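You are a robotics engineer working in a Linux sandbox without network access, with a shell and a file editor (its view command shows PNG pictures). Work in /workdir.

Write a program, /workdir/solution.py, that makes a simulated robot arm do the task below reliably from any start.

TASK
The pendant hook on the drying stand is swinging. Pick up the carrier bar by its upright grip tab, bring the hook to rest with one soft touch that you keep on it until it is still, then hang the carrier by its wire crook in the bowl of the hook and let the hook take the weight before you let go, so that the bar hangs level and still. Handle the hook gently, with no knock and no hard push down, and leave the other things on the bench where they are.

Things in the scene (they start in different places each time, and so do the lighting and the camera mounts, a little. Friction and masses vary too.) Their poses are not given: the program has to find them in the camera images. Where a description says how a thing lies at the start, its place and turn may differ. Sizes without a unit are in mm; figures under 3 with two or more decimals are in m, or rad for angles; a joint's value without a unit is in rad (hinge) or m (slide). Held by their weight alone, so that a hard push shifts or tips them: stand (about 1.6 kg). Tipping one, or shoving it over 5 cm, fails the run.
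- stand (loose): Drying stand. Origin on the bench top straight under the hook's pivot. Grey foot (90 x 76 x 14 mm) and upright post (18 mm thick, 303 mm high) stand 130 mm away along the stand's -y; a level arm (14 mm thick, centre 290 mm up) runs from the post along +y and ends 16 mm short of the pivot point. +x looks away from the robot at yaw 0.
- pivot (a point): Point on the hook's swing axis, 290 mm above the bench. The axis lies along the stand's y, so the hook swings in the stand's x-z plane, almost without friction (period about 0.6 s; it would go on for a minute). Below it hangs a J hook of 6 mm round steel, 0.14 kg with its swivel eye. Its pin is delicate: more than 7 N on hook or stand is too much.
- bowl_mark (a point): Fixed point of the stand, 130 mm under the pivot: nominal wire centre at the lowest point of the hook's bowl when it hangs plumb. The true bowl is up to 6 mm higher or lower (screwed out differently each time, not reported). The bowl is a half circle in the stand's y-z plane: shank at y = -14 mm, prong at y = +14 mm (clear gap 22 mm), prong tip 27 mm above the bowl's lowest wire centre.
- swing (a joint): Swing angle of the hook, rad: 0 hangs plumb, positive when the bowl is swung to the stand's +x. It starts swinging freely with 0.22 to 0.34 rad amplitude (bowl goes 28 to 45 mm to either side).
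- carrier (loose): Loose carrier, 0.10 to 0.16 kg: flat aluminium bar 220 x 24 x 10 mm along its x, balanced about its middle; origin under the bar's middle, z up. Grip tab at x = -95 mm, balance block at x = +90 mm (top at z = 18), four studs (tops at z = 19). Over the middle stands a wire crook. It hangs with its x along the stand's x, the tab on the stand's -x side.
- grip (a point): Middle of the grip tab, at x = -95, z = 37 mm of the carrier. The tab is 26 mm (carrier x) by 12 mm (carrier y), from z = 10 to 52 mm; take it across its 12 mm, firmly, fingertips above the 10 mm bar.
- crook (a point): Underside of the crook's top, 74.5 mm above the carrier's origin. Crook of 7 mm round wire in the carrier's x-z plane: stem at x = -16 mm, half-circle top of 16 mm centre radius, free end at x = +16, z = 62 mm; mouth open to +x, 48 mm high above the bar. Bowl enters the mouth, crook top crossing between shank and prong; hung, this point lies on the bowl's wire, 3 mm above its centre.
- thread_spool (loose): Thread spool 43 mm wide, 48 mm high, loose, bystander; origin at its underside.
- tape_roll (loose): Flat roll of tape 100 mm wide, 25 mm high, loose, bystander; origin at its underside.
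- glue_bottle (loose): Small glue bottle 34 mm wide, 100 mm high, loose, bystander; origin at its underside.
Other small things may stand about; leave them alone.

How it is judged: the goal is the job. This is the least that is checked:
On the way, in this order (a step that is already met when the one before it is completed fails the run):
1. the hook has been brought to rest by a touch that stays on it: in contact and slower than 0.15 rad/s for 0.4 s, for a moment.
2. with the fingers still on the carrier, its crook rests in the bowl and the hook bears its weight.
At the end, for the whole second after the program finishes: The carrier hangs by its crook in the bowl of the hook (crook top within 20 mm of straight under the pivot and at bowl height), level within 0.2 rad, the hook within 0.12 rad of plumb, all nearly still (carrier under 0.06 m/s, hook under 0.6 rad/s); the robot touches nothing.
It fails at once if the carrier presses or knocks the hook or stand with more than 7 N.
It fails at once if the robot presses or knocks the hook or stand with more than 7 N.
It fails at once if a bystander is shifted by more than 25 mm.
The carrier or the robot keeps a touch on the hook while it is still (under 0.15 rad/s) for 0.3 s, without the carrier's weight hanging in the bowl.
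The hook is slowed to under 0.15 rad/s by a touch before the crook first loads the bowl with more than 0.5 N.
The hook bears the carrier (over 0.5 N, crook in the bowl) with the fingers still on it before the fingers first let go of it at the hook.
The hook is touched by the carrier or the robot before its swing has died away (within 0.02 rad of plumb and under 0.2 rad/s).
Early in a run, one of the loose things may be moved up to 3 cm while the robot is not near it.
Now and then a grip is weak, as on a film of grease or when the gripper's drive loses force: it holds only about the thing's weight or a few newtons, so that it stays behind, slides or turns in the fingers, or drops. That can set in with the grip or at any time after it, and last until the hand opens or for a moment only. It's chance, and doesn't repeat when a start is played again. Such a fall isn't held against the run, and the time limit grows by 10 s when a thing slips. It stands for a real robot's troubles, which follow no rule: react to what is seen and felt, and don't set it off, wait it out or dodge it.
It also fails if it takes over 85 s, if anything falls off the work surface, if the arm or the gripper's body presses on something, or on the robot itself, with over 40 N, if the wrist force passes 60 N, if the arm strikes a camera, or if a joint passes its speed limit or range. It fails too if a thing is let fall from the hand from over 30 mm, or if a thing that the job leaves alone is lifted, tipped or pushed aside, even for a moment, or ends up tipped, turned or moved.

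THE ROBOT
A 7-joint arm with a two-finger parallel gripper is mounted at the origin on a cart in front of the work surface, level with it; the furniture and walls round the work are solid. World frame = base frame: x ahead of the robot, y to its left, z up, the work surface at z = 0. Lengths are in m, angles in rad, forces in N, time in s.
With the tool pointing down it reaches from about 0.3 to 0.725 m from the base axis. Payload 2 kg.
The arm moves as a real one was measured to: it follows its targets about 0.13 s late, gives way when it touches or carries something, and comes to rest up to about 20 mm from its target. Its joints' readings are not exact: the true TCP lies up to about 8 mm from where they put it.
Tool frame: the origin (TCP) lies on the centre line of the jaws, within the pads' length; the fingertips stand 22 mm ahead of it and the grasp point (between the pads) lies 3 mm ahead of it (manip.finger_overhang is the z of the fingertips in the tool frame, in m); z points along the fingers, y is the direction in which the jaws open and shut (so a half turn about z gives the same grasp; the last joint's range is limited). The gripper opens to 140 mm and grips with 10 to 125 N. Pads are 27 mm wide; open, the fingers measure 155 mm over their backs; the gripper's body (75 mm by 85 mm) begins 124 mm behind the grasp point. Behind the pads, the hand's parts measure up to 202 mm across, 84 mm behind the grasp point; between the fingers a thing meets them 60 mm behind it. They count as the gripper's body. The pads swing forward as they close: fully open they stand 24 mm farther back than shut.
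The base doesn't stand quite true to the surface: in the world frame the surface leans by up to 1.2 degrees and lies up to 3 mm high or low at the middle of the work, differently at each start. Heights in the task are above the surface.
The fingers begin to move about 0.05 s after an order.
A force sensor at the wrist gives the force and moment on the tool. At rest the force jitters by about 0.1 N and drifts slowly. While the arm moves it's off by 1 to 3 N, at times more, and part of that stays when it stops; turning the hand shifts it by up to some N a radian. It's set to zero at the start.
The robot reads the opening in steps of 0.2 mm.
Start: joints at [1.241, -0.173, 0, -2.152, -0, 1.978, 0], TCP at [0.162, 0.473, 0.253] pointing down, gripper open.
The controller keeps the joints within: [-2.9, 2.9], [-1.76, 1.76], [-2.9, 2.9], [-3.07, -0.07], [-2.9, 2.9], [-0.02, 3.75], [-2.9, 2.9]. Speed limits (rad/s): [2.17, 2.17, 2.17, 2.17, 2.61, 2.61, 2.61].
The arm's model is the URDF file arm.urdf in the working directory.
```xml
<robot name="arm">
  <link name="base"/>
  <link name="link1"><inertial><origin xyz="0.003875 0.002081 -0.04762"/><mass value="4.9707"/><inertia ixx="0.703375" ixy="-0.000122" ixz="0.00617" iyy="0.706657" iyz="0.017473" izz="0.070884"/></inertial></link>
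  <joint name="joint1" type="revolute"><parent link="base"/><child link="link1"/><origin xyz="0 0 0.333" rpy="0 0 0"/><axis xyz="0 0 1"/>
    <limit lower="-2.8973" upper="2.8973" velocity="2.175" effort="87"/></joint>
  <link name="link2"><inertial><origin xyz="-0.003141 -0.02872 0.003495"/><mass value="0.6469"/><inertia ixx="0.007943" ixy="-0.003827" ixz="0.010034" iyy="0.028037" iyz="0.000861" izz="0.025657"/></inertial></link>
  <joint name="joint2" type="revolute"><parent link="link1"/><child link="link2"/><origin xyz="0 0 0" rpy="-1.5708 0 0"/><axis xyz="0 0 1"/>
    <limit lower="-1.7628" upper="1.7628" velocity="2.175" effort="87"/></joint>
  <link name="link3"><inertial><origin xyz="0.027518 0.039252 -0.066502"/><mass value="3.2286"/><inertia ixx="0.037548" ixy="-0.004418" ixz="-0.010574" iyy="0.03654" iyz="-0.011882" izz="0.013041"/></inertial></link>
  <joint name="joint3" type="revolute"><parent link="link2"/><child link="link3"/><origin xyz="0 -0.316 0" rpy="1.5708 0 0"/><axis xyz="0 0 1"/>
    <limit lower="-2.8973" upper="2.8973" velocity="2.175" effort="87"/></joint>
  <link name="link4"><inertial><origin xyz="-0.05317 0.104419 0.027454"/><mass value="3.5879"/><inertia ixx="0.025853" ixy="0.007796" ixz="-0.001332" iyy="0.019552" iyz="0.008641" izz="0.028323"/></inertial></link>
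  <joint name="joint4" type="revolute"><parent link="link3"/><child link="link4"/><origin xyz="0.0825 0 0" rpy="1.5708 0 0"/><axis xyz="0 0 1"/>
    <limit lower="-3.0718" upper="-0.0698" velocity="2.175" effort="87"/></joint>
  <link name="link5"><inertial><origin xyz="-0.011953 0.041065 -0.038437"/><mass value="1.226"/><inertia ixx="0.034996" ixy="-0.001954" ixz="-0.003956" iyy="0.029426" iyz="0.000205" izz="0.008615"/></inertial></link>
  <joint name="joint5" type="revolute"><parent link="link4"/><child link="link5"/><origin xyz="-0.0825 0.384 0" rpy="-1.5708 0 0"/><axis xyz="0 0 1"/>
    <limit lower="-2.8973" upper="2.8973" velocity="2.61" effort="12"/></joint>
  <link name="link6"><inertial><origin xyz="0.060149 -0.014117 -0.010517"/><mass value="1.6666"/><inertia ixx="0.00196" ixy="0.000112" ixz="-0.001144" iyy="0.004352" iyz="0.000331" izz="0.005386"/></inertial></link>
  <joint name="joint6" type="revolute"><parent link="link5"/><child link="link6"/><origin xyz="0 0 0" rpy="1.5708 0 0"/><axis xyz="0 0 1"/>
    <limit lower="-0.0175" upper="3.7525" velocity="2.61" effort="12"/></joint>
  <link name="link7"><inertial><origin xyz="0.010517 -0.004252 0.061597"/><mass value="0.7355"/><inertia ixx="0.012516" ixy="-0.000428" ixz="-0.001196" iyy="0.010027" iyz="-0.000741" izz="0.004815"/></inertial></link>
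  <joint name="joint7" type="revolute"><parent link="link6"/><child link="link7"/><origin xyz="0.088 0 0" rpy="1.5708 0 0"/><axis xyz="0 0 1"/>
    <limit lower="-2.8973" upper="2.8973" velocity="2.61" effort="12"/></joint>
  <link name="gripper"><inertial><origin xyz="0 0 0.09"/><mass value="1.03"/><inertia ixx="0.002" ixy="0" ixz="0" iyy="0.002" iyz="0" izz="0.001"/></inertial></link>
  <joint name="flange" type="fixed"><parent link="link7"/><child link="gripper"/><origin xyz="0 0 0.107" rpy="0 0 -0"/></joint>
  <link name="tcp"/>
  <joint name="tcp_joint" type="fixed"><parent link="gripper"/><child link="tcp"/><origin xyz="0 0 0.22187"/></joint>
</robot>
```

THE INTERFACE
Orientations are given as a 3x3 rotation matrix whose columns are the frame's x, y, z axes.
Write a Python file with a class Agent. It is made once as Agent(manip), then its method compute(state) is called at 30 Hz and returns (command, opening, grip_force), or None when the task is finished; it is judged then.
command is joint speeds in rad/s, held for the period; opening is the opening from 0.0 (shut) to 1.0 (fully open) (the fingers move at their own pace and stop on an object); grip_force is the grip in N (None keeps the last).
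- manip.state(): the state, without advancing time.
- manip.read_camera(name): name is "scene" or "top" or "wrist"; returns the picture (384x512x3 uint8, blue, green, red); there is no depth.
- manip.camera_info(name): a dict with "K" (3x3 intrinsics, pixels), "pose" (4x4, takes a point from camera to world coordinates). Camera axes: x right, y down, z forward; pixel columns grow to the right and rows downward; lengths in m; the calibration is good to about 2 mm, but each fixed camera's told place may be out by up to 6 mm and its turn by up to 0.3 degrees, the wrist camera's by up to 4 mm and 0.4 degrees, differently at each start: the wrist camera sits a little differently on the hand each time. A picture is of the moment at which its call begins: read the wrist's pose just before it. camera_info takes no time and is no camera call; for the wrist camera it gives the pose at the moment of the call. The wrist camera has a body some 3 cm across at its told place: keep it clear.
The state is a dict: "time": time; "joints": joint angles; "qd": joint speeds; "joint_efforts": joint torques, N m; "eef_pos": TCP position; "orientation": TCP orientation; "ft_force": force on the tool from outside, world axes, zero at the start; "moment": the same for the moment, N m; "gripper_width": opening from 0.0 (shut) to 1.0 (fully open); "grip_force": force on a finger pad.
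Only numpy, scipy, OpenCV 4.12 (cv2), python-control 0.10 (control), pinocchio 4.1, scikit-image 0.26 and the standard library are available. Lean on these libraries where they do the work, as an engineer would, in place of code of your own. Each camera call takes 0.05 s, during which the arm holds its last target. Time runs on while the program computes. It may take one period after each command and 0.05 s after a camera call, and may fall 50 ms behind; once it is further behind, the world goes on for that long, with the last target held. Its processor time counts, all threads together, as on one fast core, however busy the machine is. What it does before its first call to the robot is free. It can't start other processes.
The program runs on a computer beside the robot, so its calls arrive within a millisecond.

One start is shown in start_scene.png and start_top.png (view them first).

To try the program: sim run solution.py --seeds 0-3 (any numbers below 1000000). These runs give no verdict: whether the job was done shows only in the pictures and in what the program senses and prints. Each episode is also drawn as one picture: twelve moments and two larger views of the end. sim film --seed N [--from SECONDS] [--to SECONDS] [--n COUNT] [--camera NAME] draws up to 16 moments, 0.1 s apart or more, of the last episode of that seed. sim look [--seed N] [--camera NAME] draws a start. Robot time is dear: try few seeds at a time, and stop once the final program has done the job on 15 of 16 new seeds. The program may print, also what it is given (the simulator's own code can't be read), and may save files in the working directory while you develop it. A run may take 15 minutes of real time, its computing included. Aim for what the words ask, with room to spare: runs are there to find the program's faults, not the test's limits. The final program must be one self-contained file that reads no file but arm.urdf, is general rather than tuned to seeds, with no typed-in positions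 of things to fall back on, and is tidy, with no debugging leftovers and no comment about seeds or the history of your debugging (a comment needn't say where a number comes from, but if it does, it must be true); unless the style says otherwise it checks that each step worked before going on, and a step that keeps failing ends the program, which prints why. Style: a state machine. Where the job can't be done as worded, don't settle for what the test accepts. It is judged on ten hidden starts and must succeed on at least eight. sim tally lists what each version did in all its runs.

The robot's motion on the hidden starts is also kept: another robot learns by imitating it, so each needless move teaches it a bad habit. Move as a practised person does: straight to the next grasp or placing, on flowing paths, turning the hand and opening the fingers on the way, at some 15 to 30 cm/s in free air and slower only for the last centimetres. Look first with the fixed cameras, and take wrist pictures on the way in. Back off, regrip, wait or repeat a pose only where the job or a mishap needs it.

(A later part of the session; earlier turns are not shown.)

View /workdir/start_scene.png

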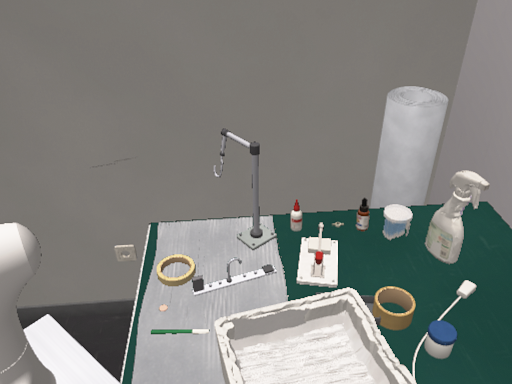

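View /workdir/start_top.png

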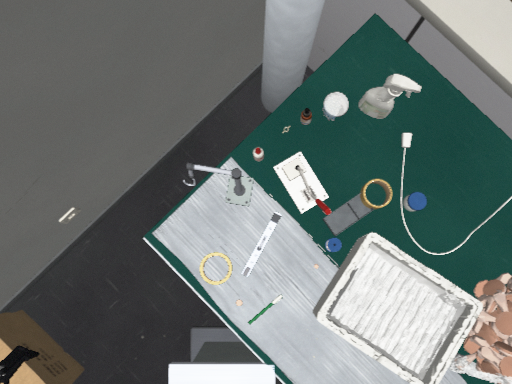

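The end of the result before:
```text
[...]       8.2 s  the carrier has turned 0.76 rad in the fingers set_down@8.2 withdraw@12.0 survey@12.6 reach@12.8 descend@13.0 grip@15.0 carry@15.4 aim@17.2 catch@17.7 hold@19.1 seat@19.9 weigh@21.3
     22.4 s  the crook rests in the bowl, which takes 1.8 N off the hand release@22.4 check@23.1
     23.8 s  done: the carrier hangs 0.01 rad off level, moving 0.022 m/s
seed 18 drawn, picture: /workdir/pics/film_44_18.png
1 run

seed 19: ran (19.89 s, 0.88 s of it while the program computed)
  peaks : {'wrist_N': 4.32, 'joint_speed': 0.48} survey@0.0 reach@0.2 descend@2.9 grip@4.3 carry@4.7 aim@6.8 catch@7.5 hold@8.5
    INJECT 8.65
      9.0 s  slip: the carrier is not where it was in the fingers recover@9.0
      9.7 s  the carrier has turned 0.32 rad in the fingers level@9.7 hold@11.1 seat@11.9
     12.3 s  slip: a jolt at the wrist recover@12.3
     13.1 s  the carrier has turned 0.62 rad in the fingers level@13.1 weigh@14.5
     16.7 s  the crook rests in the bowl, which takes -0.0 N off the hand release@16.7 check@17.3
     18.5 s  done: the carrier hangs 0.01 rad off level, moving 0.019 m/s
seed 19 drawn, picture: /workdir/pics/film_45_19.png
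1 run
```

```bash
cd /workdir && wc -l src/* && cat src/f_agent.py
```

View /workdir/pics/film_43_17.png

```text
   97 src/a_head.py
  111 src/b_arm.py
  277 src/c_vision.py
  125 src/d_parts.py
  197 src/e_plan.py
  679 src/f_agent.py
 1486 total

# ---------------------------------------------------------------- the state machine

class Failure(Exception):
    """The job cannot go on."""


class Slip(Exception):
    """The carrier has moved in the fingers or left them."""


class Agent:
    """States are generators: each yields once per control period and returns the next state.

    survey -> reach -> descend -> grip -> carry -> aim -> catch -> hold -> seat -> weigh -> release -> check
    A slip leads to recover, and from there on with the job, to set_down or back to survey.
    """
    GRIP_FORCE = 70.0
    OPEN, NARROW = 62, 38  # jaw openings, mm
    FOUND = 0.45  # share of a shape's edges that a true fit finds
    WORK_AREA, ALL_YAWS = ((0.25, -0.45), (0.8, 0.4)), np.arange(-np.pi, np.pi, 0.07)
    STAND_SPREAD = [0.01, 0.01, 0.004, 0.01, 0.01, 0.1]
    THREAD_Z = 39 * MM  # height of the bowl in the crook's mouth while threading
    THREAD_Y = 1.0 * MM  # the prong flares outward, so the gap's middle lies on its side
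    AIM_X = -66 * MM  # carrier's place on the stand's x with the crook just outside the swing
    SEATED_Z = CROOK_Z - 3 * MM  # height of the bowl's wire centre in the crook when hung
    BORNE = 1.25  # N on the hook at which the sinking stops; the arm's give adds a little more
    LEVER = -TAB[0]  # from the grip to the crook
    TRIES = 5

    def __init__(self, manip):
        self.manip, self.arm, self.hook = manip, Arm(), Hook()
        self.state = self.motion = None
        self.cameras = {}
        self.stand = self.carrier = None
        self.overviews = []
        self.held = self.first_held = None  # held: the carrier in the hand's frame
        self.lean, self.opening, self.force = 0.0, 140, self.GRIP_FORCE
        self.pause, self.frozen = 0.0, False
        self.deflection = 0.0
        self.calm = None  # the wrist moment to be expected, while any jolt must stop the arm
        self.swinging_since, self.stilled = 0.0, False
        self.moments = deque(maxlen=30)
        self.visits = {}
        self.machine = self.run()

    def compute(self, state):
        self.state, self.pause = state, 0.0
        if self.motion is None:
            self.stand_still()
        try:
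            next(self.machine)
        except StopIteration:
            return None
        self.motion.forget(self.refresh())
        speeds = np.zeros(7) if self.frozen else self.arm.command(self.state, self.motion.tool, self.pause)
        return speeds, self.opening / 140, self.force

    def run(self):
        step = self.survey
        try:
            while step is not None:
                self.enter(step.__name__)
                try:
                    step = yield from step()
                except Slip as slip:
                    print(f"{self.now:5.1f} s  slip: {slip}")
                    step = self.recover
        except Failure as failure:
            print(f"{self.now:5.1f} s  giving up: {failure}")
            self.motion.halt(self.now, 0.25)
            for _ in range(10):
                yield

    def enter(self, name):
        print(f"{self.now:5.1f} s  {name}")
        self.calm = None
        self.visits[name] = self.visits.get(name, 0) + 1
        if self.visits[name] > self.TRIES:
            raise Failure(f"'{name}' was tried {self.TRIES} times without the job getting done")

    # ------------------------------------------------------------ senses

    @property
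    def now(self):
        return self.state["time"]

    @property
    def hand(self):
        T = pose(self.state["eef_pos"])
        T[:3, :3] = self.state["orientation"]
        return T @ UPRIGHT

    @property
    def width(self):
        return self.state["gripper_width"] * 140

    def refresh(self):
        """The time after some computing."""
        self.state = self.manip.state()
        return self.now

    def tick(self):
        """Let one period pass, minding the grip."""
        yield
        self.moments.append((self.now, self.state["moment"] @ self.hand[:3, 1]))
        if self.held is not None:
            if self.width < 4:
                raise Slip("the fingers are empty")
            if self.state["grip_force"] < 0.4 * self.force:
                raise Slip("the grip has lost its force")
            if self.calm is not None and abs(self.moments[-1][1] - self.calm) > 0.13:
                self.stand_still()
                raise Slip("a jolt at the wrist")

    def recent_moment(self):
        return np.median([moment for t, moment in self.moments if t > self.now - 0.35])

    def until(self, t):
        while self.now < t:
            yield from self.tick()

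    def look(self, *names):
        """One view per camera, with a control period before each so that the arm moves on evenly."""
        views = []
        for name in names:
            self.pause = 0.05
            yield from self.tick()
            info = self.manip.camera_info(name)
            time, hand = self.refresh(), self.hand
            blockers = capsules(hand, hand_rods(self.width))
            if name != "wrist":
                elbow, wrist, last = self.arm.limbs(self.state["joints"])
                blockers = join(blockers, (np.array([elbow, wrist]), np.array([wrist, last]), np.array([0.08, 0.06])))
            T = self.cameras.get(name, info["pose"])
            views.append(View(self.manip.read_camera(name), info["K"], T, time, hand, blockers))
            self.refresh()
        return views

    def past_stand(self, views):
        return [view.behind(capsules(self.stand, STAND_RODS[:2])) for view in views]

    def locate(self, shape, marks, views, near=None, slide=3):
        """Pose of a thing that stands on the bench: close to `near`, else anywhere in reach. None if unseen."""
        spread = [0.01, 0.01, 0.006, 0.008, 0.008, 0.1]
        if near is None:
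            best = None, 0.0
            guesses = search(marks, views, *self.WORK_AREA, self.ALL_YAWS, 6, self.stand[2, 3])
        else:
            best = fit(shape, near, views, spread, slide)
            if best[1] > self.FOUND + 0.1:
                return best[0]
            shifted = fit(shape, near, views, [0.03, 0.03, 0.002, 0.003, 0.003, 0.02], 16)[0]
            guesses = [shifted] + search(marks, views, near[:2, 3] - 0.05, near[:2, 3] + 0.05,
                                         yaw_of(near) + np.linspace(-0.35, 0.35, 11), 2, near[2, 3])
        for guess in guesses:
            best = max(best, fit(shape, guess, views, spread, 4), key=lambda each: each[1])
            if best[1] > self.FOUND + 0.16:
                break
        return best[0] if best[1] > self.FOUND else None

    def find_stand(self, views):
        """Find the stand, and trim the fixed cameras' aim so that both agree on it."""
        fits = []
        for guess in search(STAND_MARKS, views, *self.WORK_AREA, self.ALL_YAWS, 4):
            trimmed = [copy(view) for view in views]
            fits.append((*fit(STAND, guess, trimmed, self.STAND_SPREAD, 5, True), trimmed))
        T, _, trimmed = max(fits, key=lambda each: each[1])
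        T, quality = fit(STAND, self.swivel_stand(T, trimmed), trimmed, self.STAND_SPREAD, 0, True)
        if quality > self.FOUND:
            self.stand = T
            for name, view, better in zip(("scene", "top"), views, trimmed):
                self.cameras[name] = view.T = better.T

    def swivel_stand(self, T, views):
        """The best fit at several turns about the post, which alone can carry a fit with a wrong yaw."""
        turned = [T @ pose(POST, yaw) @ pose(-POST) for yaw in (0, -0.05, 0.05, -0.1, 0.1)]
        return max((fit(STAND, guess, views, self.STAND_SPREAD) for guess in turned), key=lambda each: each[1])[0]

    def follow_stand(self, views):
        """Take the stand's new pose if it has been moved; says whether it has."""
        T = self.locate(STAND, STAND_MARKS, views, self.stand, slide=0)
        probes = np.array([np.zeros(3), POST]) + 0.16 * EZ
        if T is None or np.linalg.norm(apply(T, probes) - apply(self.stand, probes), axis=1).max() < 3 * MM:
            return False
        print(f"{self.now:5.1f} s  the stand has been moved")
        self.stand, self.swinging_since = self.swivel_stand(T, views), self.now
        return True

    def sight(self, view, guess):
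        """The carrier in a wrist picture, or None. Its height is kept near what the fixed cameras gave."""
        spread = [0.01, 0.01, 0.003, 0.008, 0.008, 0.05]
        T, quality = fit(CARRIER_RESTING, guess, [view], spread, 14)
        if quality < self.FOUND + 0.05:
            wide = fit(CARRIER_RESTING, guess, [view], [0.03, 0.03, 0.001, 0.005, 0.005, 0.05], 56)[0]
            T, quality = max((T, quality), fit(CARRIER_RESTING, wide, [view], spread, 8), key=lambda each: each[1])
        if quality < self.FOUND:
            return None
        tab, level = apply(T, TAB), apply(self.carrier, TAB)[2]
        ray = tab - view.T[:3, 3]
        tab += ray / ray[2] * (level + 0.7 * np.clip(tab[2] - level, -6 * MM, 6 * MM) - tab[2])
        return pose(tab, yaw_of(T)) @ pose(-TAB)

    def keep_overview(self, view):
        """Remember a top view of the bench, with the arm, the stand's top and the carrier left out."""
        a, b, radius = view.blockers
        view = copy(view)
        view.blockers = join((a, b, radius + 0.07),
                             capsules(self.stand, [(a, b, r + 6) for a, b, r in STAND_RODS[:2] + STAND_RODS[4:]]),
                             capsules(self.carrier, [((-105, 0, 10), (105, 0, 10), 22)] + CARRIER_RODS))
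        self.overviews = self.overviews[:1] + [view]

    def fit_held(self, views, guess, slide):
        """The carrier in the hand's frame. The flat pads leave it little roll or yaw."""
        x = to_vector(guess)
        return fit(CARRIER, pose(x[:3], pitch=x[4]), [view.from_hand() for view in self.past_stand(views)],
                   [0.005, 0.005, 0.005, 0.003, 0.05, 0.015], slide)

    def watch(self, free_hook=True):
        """Look at the hook and at the held carrier, which must be where it was in the fingers."""
        views = yield from self.look("scene", "top")
        self.hook.observe(views[0], self.stand, free_hook)
        held, quality = self.fit_held(views, self.held, 3)
        turned = to_vector(held)[4] - to_vector(self.first_held)[4]
        if quality < self.FOUND or abs(turned) > 0.06:
            raise Slip("the carrier is not where it was in the fingers")
        self.held = nudge(self.held, 0.7 * offset(self.held, held))
        return views

    # ------------------------------------------------------------ moves

    def at_hook(self, x, bowl_z, y=0.0):
        """Hand pose that puts the carrier at x, y of the stand, with the plumb bowl `bowl_z` over its origin."""
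        return self.stand @ pose((x, y, PIVOT_Z - self.hook.length - bowl_z)) @ inv(self.held)

    def aim_pose(self):
        return self.at_hook(self.AIM_X, self.THREAD_Z, self.THREAD_Y)

    def planner(self, held=None, more=()):
        return Planner(join(capsules(self.stand, STAND_RODS), *more), self.stand[2, 3], held)

    def room_at_hook(self, held):
        """How far past plumb the stem can hold the bowl before the hand comes too near the stand."""
        poses = [self.stand @ pose((x, 0, PIVOT_Z - self.hook.length - self.THREAD_Z)) @ inv(held)
                 for x in (self.AIM_X, *(STEM_GAP + np.arange(0, 33, 2) * MM))]
        return (np.cumprod(self.planner().clearance(poses) > 6 * MM).sum() - 2) * 2 * MM

    def travel(self, goal, planner, lead_out, lead_in, top_speed, creep):
        """Start along a planned path to `goal`; False if there is none."""
        start, end = self.motion.goal, to_vector(goal)
        end[3] = wrap(end[3] - np.arctan2(end[1], end[0])) + np.arctan2(end[1], end[0])
        path, clear = planner.plan(start[:6], end, lead_out, lead_in)
        traced = self.arm.trace([to_pose(x) @ UPRIGHT for x in path], start[6:]) if clear else None
        if traced is None:
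            return False
        joints, twists = traced
        curve, span = timed(np.c_[path, twists], joints, top_speed, creep)
        self.motion.add(max(self.refresh(), self.motion.end - 0.25), span, lambda t: curve(t) - start)
        return True

    def steer(self, goal, longest=0.8):
        """Blend a new end pose into the motion under way."""
        far = np.linalg.norm(goal[:3, 3] - self.motion.goal[:3])
        span = max(min(self.motion.end - self.refresh(), longest), 0.3 + 12 * far)
        self.motion.go(goal, self.now + DT, span)

    def within(self, distance):
        while np.linalg.norm((self.motion.goal - self.motion.at(self.now + DT))[:6] * TURN_COST) > distance:
            yield from self.tick()

    def way_is_clear(self):
        planner = self.planner()
        ahead = np.array([self.motion.at(t)[:6] for t in np.linspace(self.now, self.motion.end, 25)])
        return planner.gaps(planner.body(ahead)[0]).min() > 15 * MM

    def stop(self):
        self.motion.halt(self.refresh(), 0.3)
        yield from self.until(self.motion.end)

    def stand_still(self):
        """Stop at once, where the hand is now."""
        self.motion, self.frozen = Motion(self.hand, self.state["joints"][Arm.TWISTS]), False
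        self.arm.integral[:] = 0

    def let_go(self, opening):
        self.held, self.arm.load, self.opening = None, 0.0, opening
        deadline = self.now + 1.5
        while self.width < min(opening - 3, 28):
            if self.now > deadline:
                raise Failure("the fingers do not open")
            yield from self.tick()

    def leans(self):
        """Leans of the hand that reach the tab clear of the stand: best first, those that suit the hook ahead."""
        planner, options = self.planner(), []
        for lean in (0, 0.15, -0.15, 0.3, -0.3, 0.45, -0.45, 0.6, -0.6, 0.75, 0.9):
            grasp = grasp_on(self.carrier, lean)
            gap = planner.clearance(grasp)
            if lean == 0 and gap > 20 * MM:
                yield lean
            elif gap > 10 * MM and (q := self.arm.posture(grasp @ UPRIGHT)) is not None:
                regrip = not self.suits_hook(inv(grasp) @ self.carrier)
                options.append((abs(lean) + 0.3 * abs(q[Arm.TWISTS]).max() + regrip + 200 * max(20 * MM - gap, 0), lean))
        yield from (lean for _, lean in sorted(options))

    def suits_hook(self, held):
        return abs(to_vector(held)[4]) < 0.62 and self.room_at_hook(held) >= 10 * MM

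    def regrip_places(self, held):
        """Bare places on the bench at which the hand can set the carrier down and take it upright, best first."""
        steps = np.arange(-0.25, 0.251, 0.01)
        x, y, turn = (v.ravel() for v in np.meshgrid(steps, steps, np.linspace(-0.75, 0.75, 11)))
        moves = np.tile(np.eye(4), (len(x), 1, 1))
        moves[:, :3, :3], moves[:, :3, 3] = Rotation.from_rotvec(np.outer(turn, EZ)).as_matrix(), TAB + np.c_[x, y, 0 * x]
< truncated lines 322-395 >
...     print("the carrier has been moved close to the stand")
                yield from self.stop()
                return self.withdraw
            if jump > 0.015 and distance < 0.1:
                self.motion.halt(self.refresh(), 0.15)
                self.motion.go(goal @ pose(0.05 * EZ), self.now, 0.5)
                self.motion.go(goal, self.now + 0.35, 0.8)
                self.carrier = seen
                return self.descend
            self.steer(goal, 0.5)
        if sighted_at > 0.1:
            print("the wrist camera does not see the carrier")
            yield from self.stop()
            return self.withdraw
        free = self.state["ft_force"]
        while self.now < self.motion.end - 0.08:
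            if abs(apply(inv(carrier), self.hand[:3, 3])[1]) < 4 * MM:
                self.opening = self.NARROW
            yield from self.tick()
            if np.linalg.norm(self.state["ft_force"] - free) > 12:
                print("the fingers met something on the way down")
                self.stand_still()
                return self.withdraw
        return self.grip

    def withdraw(self):
        """Lift the open hand off the carrier, to look again."""
        self.opening = self.OPEN
        H = to_pose(self.motion.goal)
        ways = [H @ pose(0.08 * EZ), H @ pose(0.055 * EZ), pose(0.055 * EZ) @ H]
        self.motion.go(ways[np.argmax(np.minimum(self.planner().clearance(ways), 20 * MM))], self.now, 0.7)
        yield from self.until(self.motion.end - 0.1)
        return self.survey

    def grip(self):
        """Close on the tab, and shift the fixed cameras' frame so that it agrees with the arm's."""
        self.opening, self.force, deadline = 0, self.GRIP_FORCE, self.now + 1.0
        before = np.inf
        while self.now < deadline and (self.state["grip_force"] < 0.8 * self.GRIP_FORCE or before - self.width > 0.5):
            before = self.width
            yield from self.tick()
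        if not 6 < self.width < 16 or self.state["grip_force"] < 0.5 * self.GRIP_FORCE:
            print(f"no firm grip on the tab: {self.width:.0f} mm, {self.state['grip_force']:.0f} N")
            yield from self.let_go(self.OPEN)
            return self.withdraw
        views = yield from self.look("scene", "top")
        self.follow_stand(views)
        expected = self.hand @ inv(grasp_on(np.eye(4), self.lean))
        seen, quality = fit(CARRIER_RESTING, expected, self.past_stand(views), [0.01, 0.01, 0.01, 0.005, 0.01, 0.02], 9)
        if quality > self.FOUND + 0.1:
            shift = pose(apply(expected, TAB) - apply(seen, TAB))
            self.cameras = {name: shift @ T for name, T in self.cameras.items()}
            self.stand, expected = shift @ self.stand, shift @ seen
        self.carrier = expected
        self.held = self.first_held = inv(self.hand) @ expected
        self.arm.load = 1.3
        return self.carry if self.suits_hook(self.held) else self.set_down

    def carry(self):
        """Take the carrier round the post to just outside the swing."""
        lift = 0.04 * EZ if self.hand[2, 3] < 0.08 else None
        if not self.travel(self.aim_pose(), self.planner(self.held), lift, None, 0.27, 0.08):
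            raise Failure("there is no way to the hook that is in reach and clear of the stand")
        next_look, arrival = self.now + 0.45, self.motion.end
        while next_look < arrival - 0.3:
            yield from self.until(next_look)
            next_look = self.now + 0.35
            if self.follow_stand((yield from self.watch())):
                yield from self.stop()
                return self.carry
            self.steer(self.aim_pose(), 0.6)
        yield from self.until(arrival - 0.45)
        return self.aim

    def aim(self):
        """Line the crook up with the gap of the hook and learn the swing."""
        deadline = self.now + 5
        self.follow_stand((yield from self.watch()))
        while self.now < deadline:
            miss = abs(offset(self.aim_pose() @ self.held, self.hand @ self.held))
            if (miss < (0.004, 0.002, 0.003, 0.03, 0.03, 0.03)).all() and self.swing() is not None:
                return self.catch
            self.steer(self.aim_pose())
            yield from self.watch()
        raise Failure("could not line the crook up with the hook and read its swing")

    def swing(self):
        return self.hook.swing(max(self.swinging_since, self.now - 2.5))

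    def catch(self):
        """Follow the bowl as it swings away, so that it meets the stem just after it has turned."""
        angle, rate, turned = self.swing()
        reach = self.hook.length * np.sin(angle)
        self.deflection = max(min(0.75 * reach, self.room_at_hook(self.held)), 10 * MM)
        start, travel = self.AIM_X - STEM_GAP, self.deflection + STEM_GAP - self.AIM_X
        span = np.clip(travel / (0.45 * reach * rate), 0.72, 1.3)
        t = np.linspace(-0.3, np.pi / rate, 120)
        leads = np.arange(span, 0, -0.005)
        gaps = (-reach * np.cos(rate * t) - start - travel * ease((t + leads[:, None]) / span))[:, t < 0.2].min(1)
        lead = leads[np.argmax(gaps > 7 * MM)]
        begin = turned - lead
        begin += np.ceil((self.refresh() + 0.06 - begin) * rate / (2 * np.pi)) * 2 * np.pi / rate
        self.motion.go(self.aim_pose(), self.now, max(begin - self.now, 0.3))
        while self.now < begin - 0.3:
            yield from self.watch()
        self.motion.go(self.at_hook(self.deflection + STEM_GAP, self.THREAD_Z, self.THREAD_Y), begin, span)
        yield from self.until(self.motion.end)
        self.swinging_since = self.now
        return self.hold

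    def hold(self):
        """Keep the stem on the bowl until the camera shows the hook still, and held off plumb."""
        start = self.now
        while self.now < start + 3:
            yield from self.watch(free_hook=False)
            t, angle = self.hook.since(max(start, self.now - 0.85))
            if len(t) >= 4 and np.ptp(t) > 0.6 and np.ptp(angle) < 0.035:
                if abs(angle.mean() * self.hook.length - self.deflection) < 7 * MM:
                    self.stilled = True
                    return self.seat
                break
            if len(t) < 2 and self.now > start + 1.3:
                print("the hand hides the hook; going on after a timed hold")
                self.stilled = True
                return self.seat
        print("the hook is not resting on the stem")
        return self.back_off

    def back_off(self):
        """Draw the crook straight out of the hook."""
        self.motion.go(self.aim_pose(), self.now, 1.2)
        yield from self.until(self.motion.end)
        self.swinging_since = self.now
        return self.aim

    def seat(self):
        """Ease the hook back to plumb on the stem while lowering, then centre the crook just over the bowl."""
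        self.calm = self.recent_moment() - 0.025
        self.motion.go(self.at_hook(STEM_GAP, 57 * MM), self.now, 1.0)
        self.motion.go(self.at_hook(0, self.SEATED_Z - 4 * MM), self.now + 0.7, 0.75)
        while self.now < self.motion.end - 0.45:
            yield from self.watch(free_hook=False)
        self.steer(self.at_hook(0, self.SEATED_Z - 4 * MM))
        yield from self.until(self.motion.end - 0.15)
        return self.weigh

    def weigh(self):
        """Sink slowly until the moment at the wrist shows that the hook bears the carrier."""
        down = -np.r_[self.stand[:3, 2], np.zeros(5)]
        self.motion.add(self.now, 1.9, lambda t: down * 0.007 * (t - 0.08 * (1 - np.exp(-t / 0.08))))
        yield from self.until(self.now + 0.4)
        free, load = self.recent_moment(), 0.0
        while load < self.BORNE and self.now < self.motion.end:
            yield from self.tick()
            load = (free - np.mean([moment for _, moment in self.moments][-2:])) / self.LEVER
        self.frozen = True
        yield from self.until(self.now + 0.15)
        views = yield from self.look("scene", "top")
        self.held, quality = self.fit_held(views, self.held, 3)
        load = (free - self.recent_moment()) / self.LEVER
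        if quality > self.FOUND and self.seated():
            print(f"{self.now:5.1f} s  the crook rests in the bowl, which takes {load:.1f} N off the hand")
            return self.release
        self.stand_still()
        raise Slip("the crook is not in the bowl")

    def crook(self):
        """Where the held crook is on the stand, from its place when hung."""
        return apply(inv(self.stand) @ self.hand @ self.held, self.SEATED_Z * EZ) - (PIVOT_Z - self.hook.length) * EZ

    def seated(self):
        return (abs(self.crook()) < (0.015, 0.006, 0.0045)).all()

    def release(self):
        """Open, and take the hand back and up."""
        yield from self.let_go(self.OPEN)
        self.stand_still()
        self.motion.go(pose(self.stand[:3, :3] @ [-0.06, 0, 0.035]) @ self.hand, self.now, 0.8)
        yield from self.until(self.motion.end - 0.3)
        return self.check

    def check(self):
        """See that the carrier hangs level and still."""
        hung = self.stand @ pose((0, 0, PIVOT_Z - self.hook.length - self.SEATED_Z))
        probes = np.array([(-100, 0, 5), (0, 0, 5), (100, 0, 5), (0, 0, 75)]) * MM
        track, T, deadline = [], hung, self.now + 12
        while self.now < deadline:
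            views = self.past_stand((yield from self.look("scene", "top")))
            T, quality = fit(CARRIER, T, views, [0.006, 0.006, 0.004, 0.03, 0.08, 0.15], 3)
            if quality < self.FOUND - 0.05:
                print("the carrier is not on the hook")
                return self.survey
            track = track[-3:] + [apply(T, probes)]
            speed = np.linalg.norm(np.diff(track, axis=0), axis=2).max(initial=0) / (2 * (DT + 0.05))
            tilt = np.arccos(min(T[:3, 2] @ hung[:3, 2], 1))
            if len(track) == 4 and speed < 0.025 and tilt < 0.1 and self.now > self.motion.end:
                print(f"{self.now:5.1f} s  done: the carrier hangs {tilt:.2f} rad off level, moving {speed:.3f} m/s")
                return None
        raise Failure("the carrier hangs, but not level and still")

    def set_down(self):
        """Put the carrier on the bench and open, to grip it afresh. A drooping one levels in a loosened grip."""
        held, self.held = self.held, None
        must_shift = not self.suits_hook(inv(grasp_on(np.eye(4), self.lean)))
        for place in (self.regrip_places(held) if must_shift else []) + [self.carrier]:
            goal = grasp_on(place, self.lean)
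            goal[:3, 3] = (place @ inv(held))[:3, 3] - 1 * MM * EZ
            droop = max(place[2, 3] - apply(goal @ held, 0.11 * EX)[2], 0)
            above = self.hand[:3, 3] - goal[:3, 3]
            if np.linalg.norm(above[:2]) < 0.015:
                self.motion.go(goal, self.now, 0.4 + 10 * abs(above[2]))
                break
            lift = 0.03 * EZ if above[2] < 0.04 else None
            if self.travel(goal, self.planner(held), lift, (0.04 + droop) * EZ, 0.24, 0.02):
                break
        else:
            raise Failure("there is no way to a place at which to set the carrier down")
        yield from self.within(droop + 0.02)
        self.force, free = (self.GRIP_FORCE if droop < 0.01 else 10.0), self.state["ft_force"][2]
        while self.now < self.motion.end - 0.1 and self.state["ft_force"][2] < free + 10:
            yield from self.tick()
        self.stand_still()
        self.carrier = place
        yield from self.let_go(self.OPEN)
        return self.withdraw

    def recover(self):
        """Stop, see how the carrier now sits in the fingers, and go on from there."""
        held, self.held = self.held, None
        yield from self.stop()
        before = None
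        for _ in range(4):
            views = yield from self.look("scene", "top")
            if self.width < 4:
                return (yield from self.after_drop())
            held, quality = self.refind_held(views, held)
            if quality > self.FOUND and before is not None and abs(offset(before, held)[4]) < 0.02:
                break
            before = held if quality > self.FOUND else None
        self.held, self.first_held = held, held
        turned = to_vector(held)[4] - self.lean
        firm = quality > self.FOUND and self.state["grip_force"] > 0.7 * self.force
        print(f"{self.now:5.1f} s  the carrier has turned {turned:.2f} rad in the fingers")
        x, y, z = self.crook()
        if x > -0.055 and abs(y) < 0.015 and abs(z - 0.025) < 0.06:
            if self.seated() or (x > -0.012 and z > -0.004 and self.on_stem(views[0])):
                return self.level
            self.held = None
            self.motion.go(pose(self.stand[:3, 0] * (self.AIM_X - x)) @ self.hand, self.now, 1.0)
            yield from self.until(self.motion.end)
            self.held, self.swinging_since = held, self.now
        return self.carry if firm and abs(turned) < 0.2 and self.suits_hook(held) else self.set_down

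    def refind_held(self, views, held):
        """The carrier in the hand after it may have turned about the pads."""
        best = held, 0.0
        for turn in (0, 0.1, -0.1, 0.2, -0.2, 0.3, -0.3, *np.arange(0.4, 1.6, 0.1), -0.4):
            best = max(best, self.fit_held(views, pose(pitch=turn) @ held, 7), key=lambda each: each[1])
            if best[1] > self.FOUND + 0.12:
                break
        return best

    def on_stem(self, view):
        """Whether the bowl is inside the crook, and not pushed ahead of it."""
        self.hook.observe(view, self.stand, False)
        _, angle = self.hook.since(view.time)
        return len(angle) == 0 or self.hook.length * np.sin(angle[-1]) < self.crook()[0] + 12 * MM

    def level(self):
        """With the crook in the hook, turn the hand so that the carrier is level again."""
        hang = self.stilled or self.visits["level"] > 1
        if hang:
            goal = self.at_hook(0, self.SEATED_Z - 4 * MM)
        else:
            self.deflection = max(self.deflection, 10 * MM)
            goal = self.at_hook(self.deflection + STEM_GAP, self.THREAD_Z, self.THREAD_Y)
        if self.planner().clearance(goal) < 4 * MM:
            goal[:3, :3] = self.hand[:3, :3]
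        held, self.held = self.held, None
        self.motion.go(goal, self.now, 1.2)
        yield from self.until(self.motion.end)
        self.held, _ = self.refind_held((yield from self.look("scene", "top")), held)
        self.first_held = self.held
        return self.weigh if hang else self.hold

    def after_drop(self):
        """Open the empty hand and let the carrier come to rest before looking for it."""
        print(f"{self.now:5.1f} s  the carrier has left the fingers")
        yield from self.let_go(self.OPEN)
        yield from self.until(self.now + 0.3)
        self.carrier = None
        return self.withdraw if self.hand[2, 3] < 0.09 else self.survey
```

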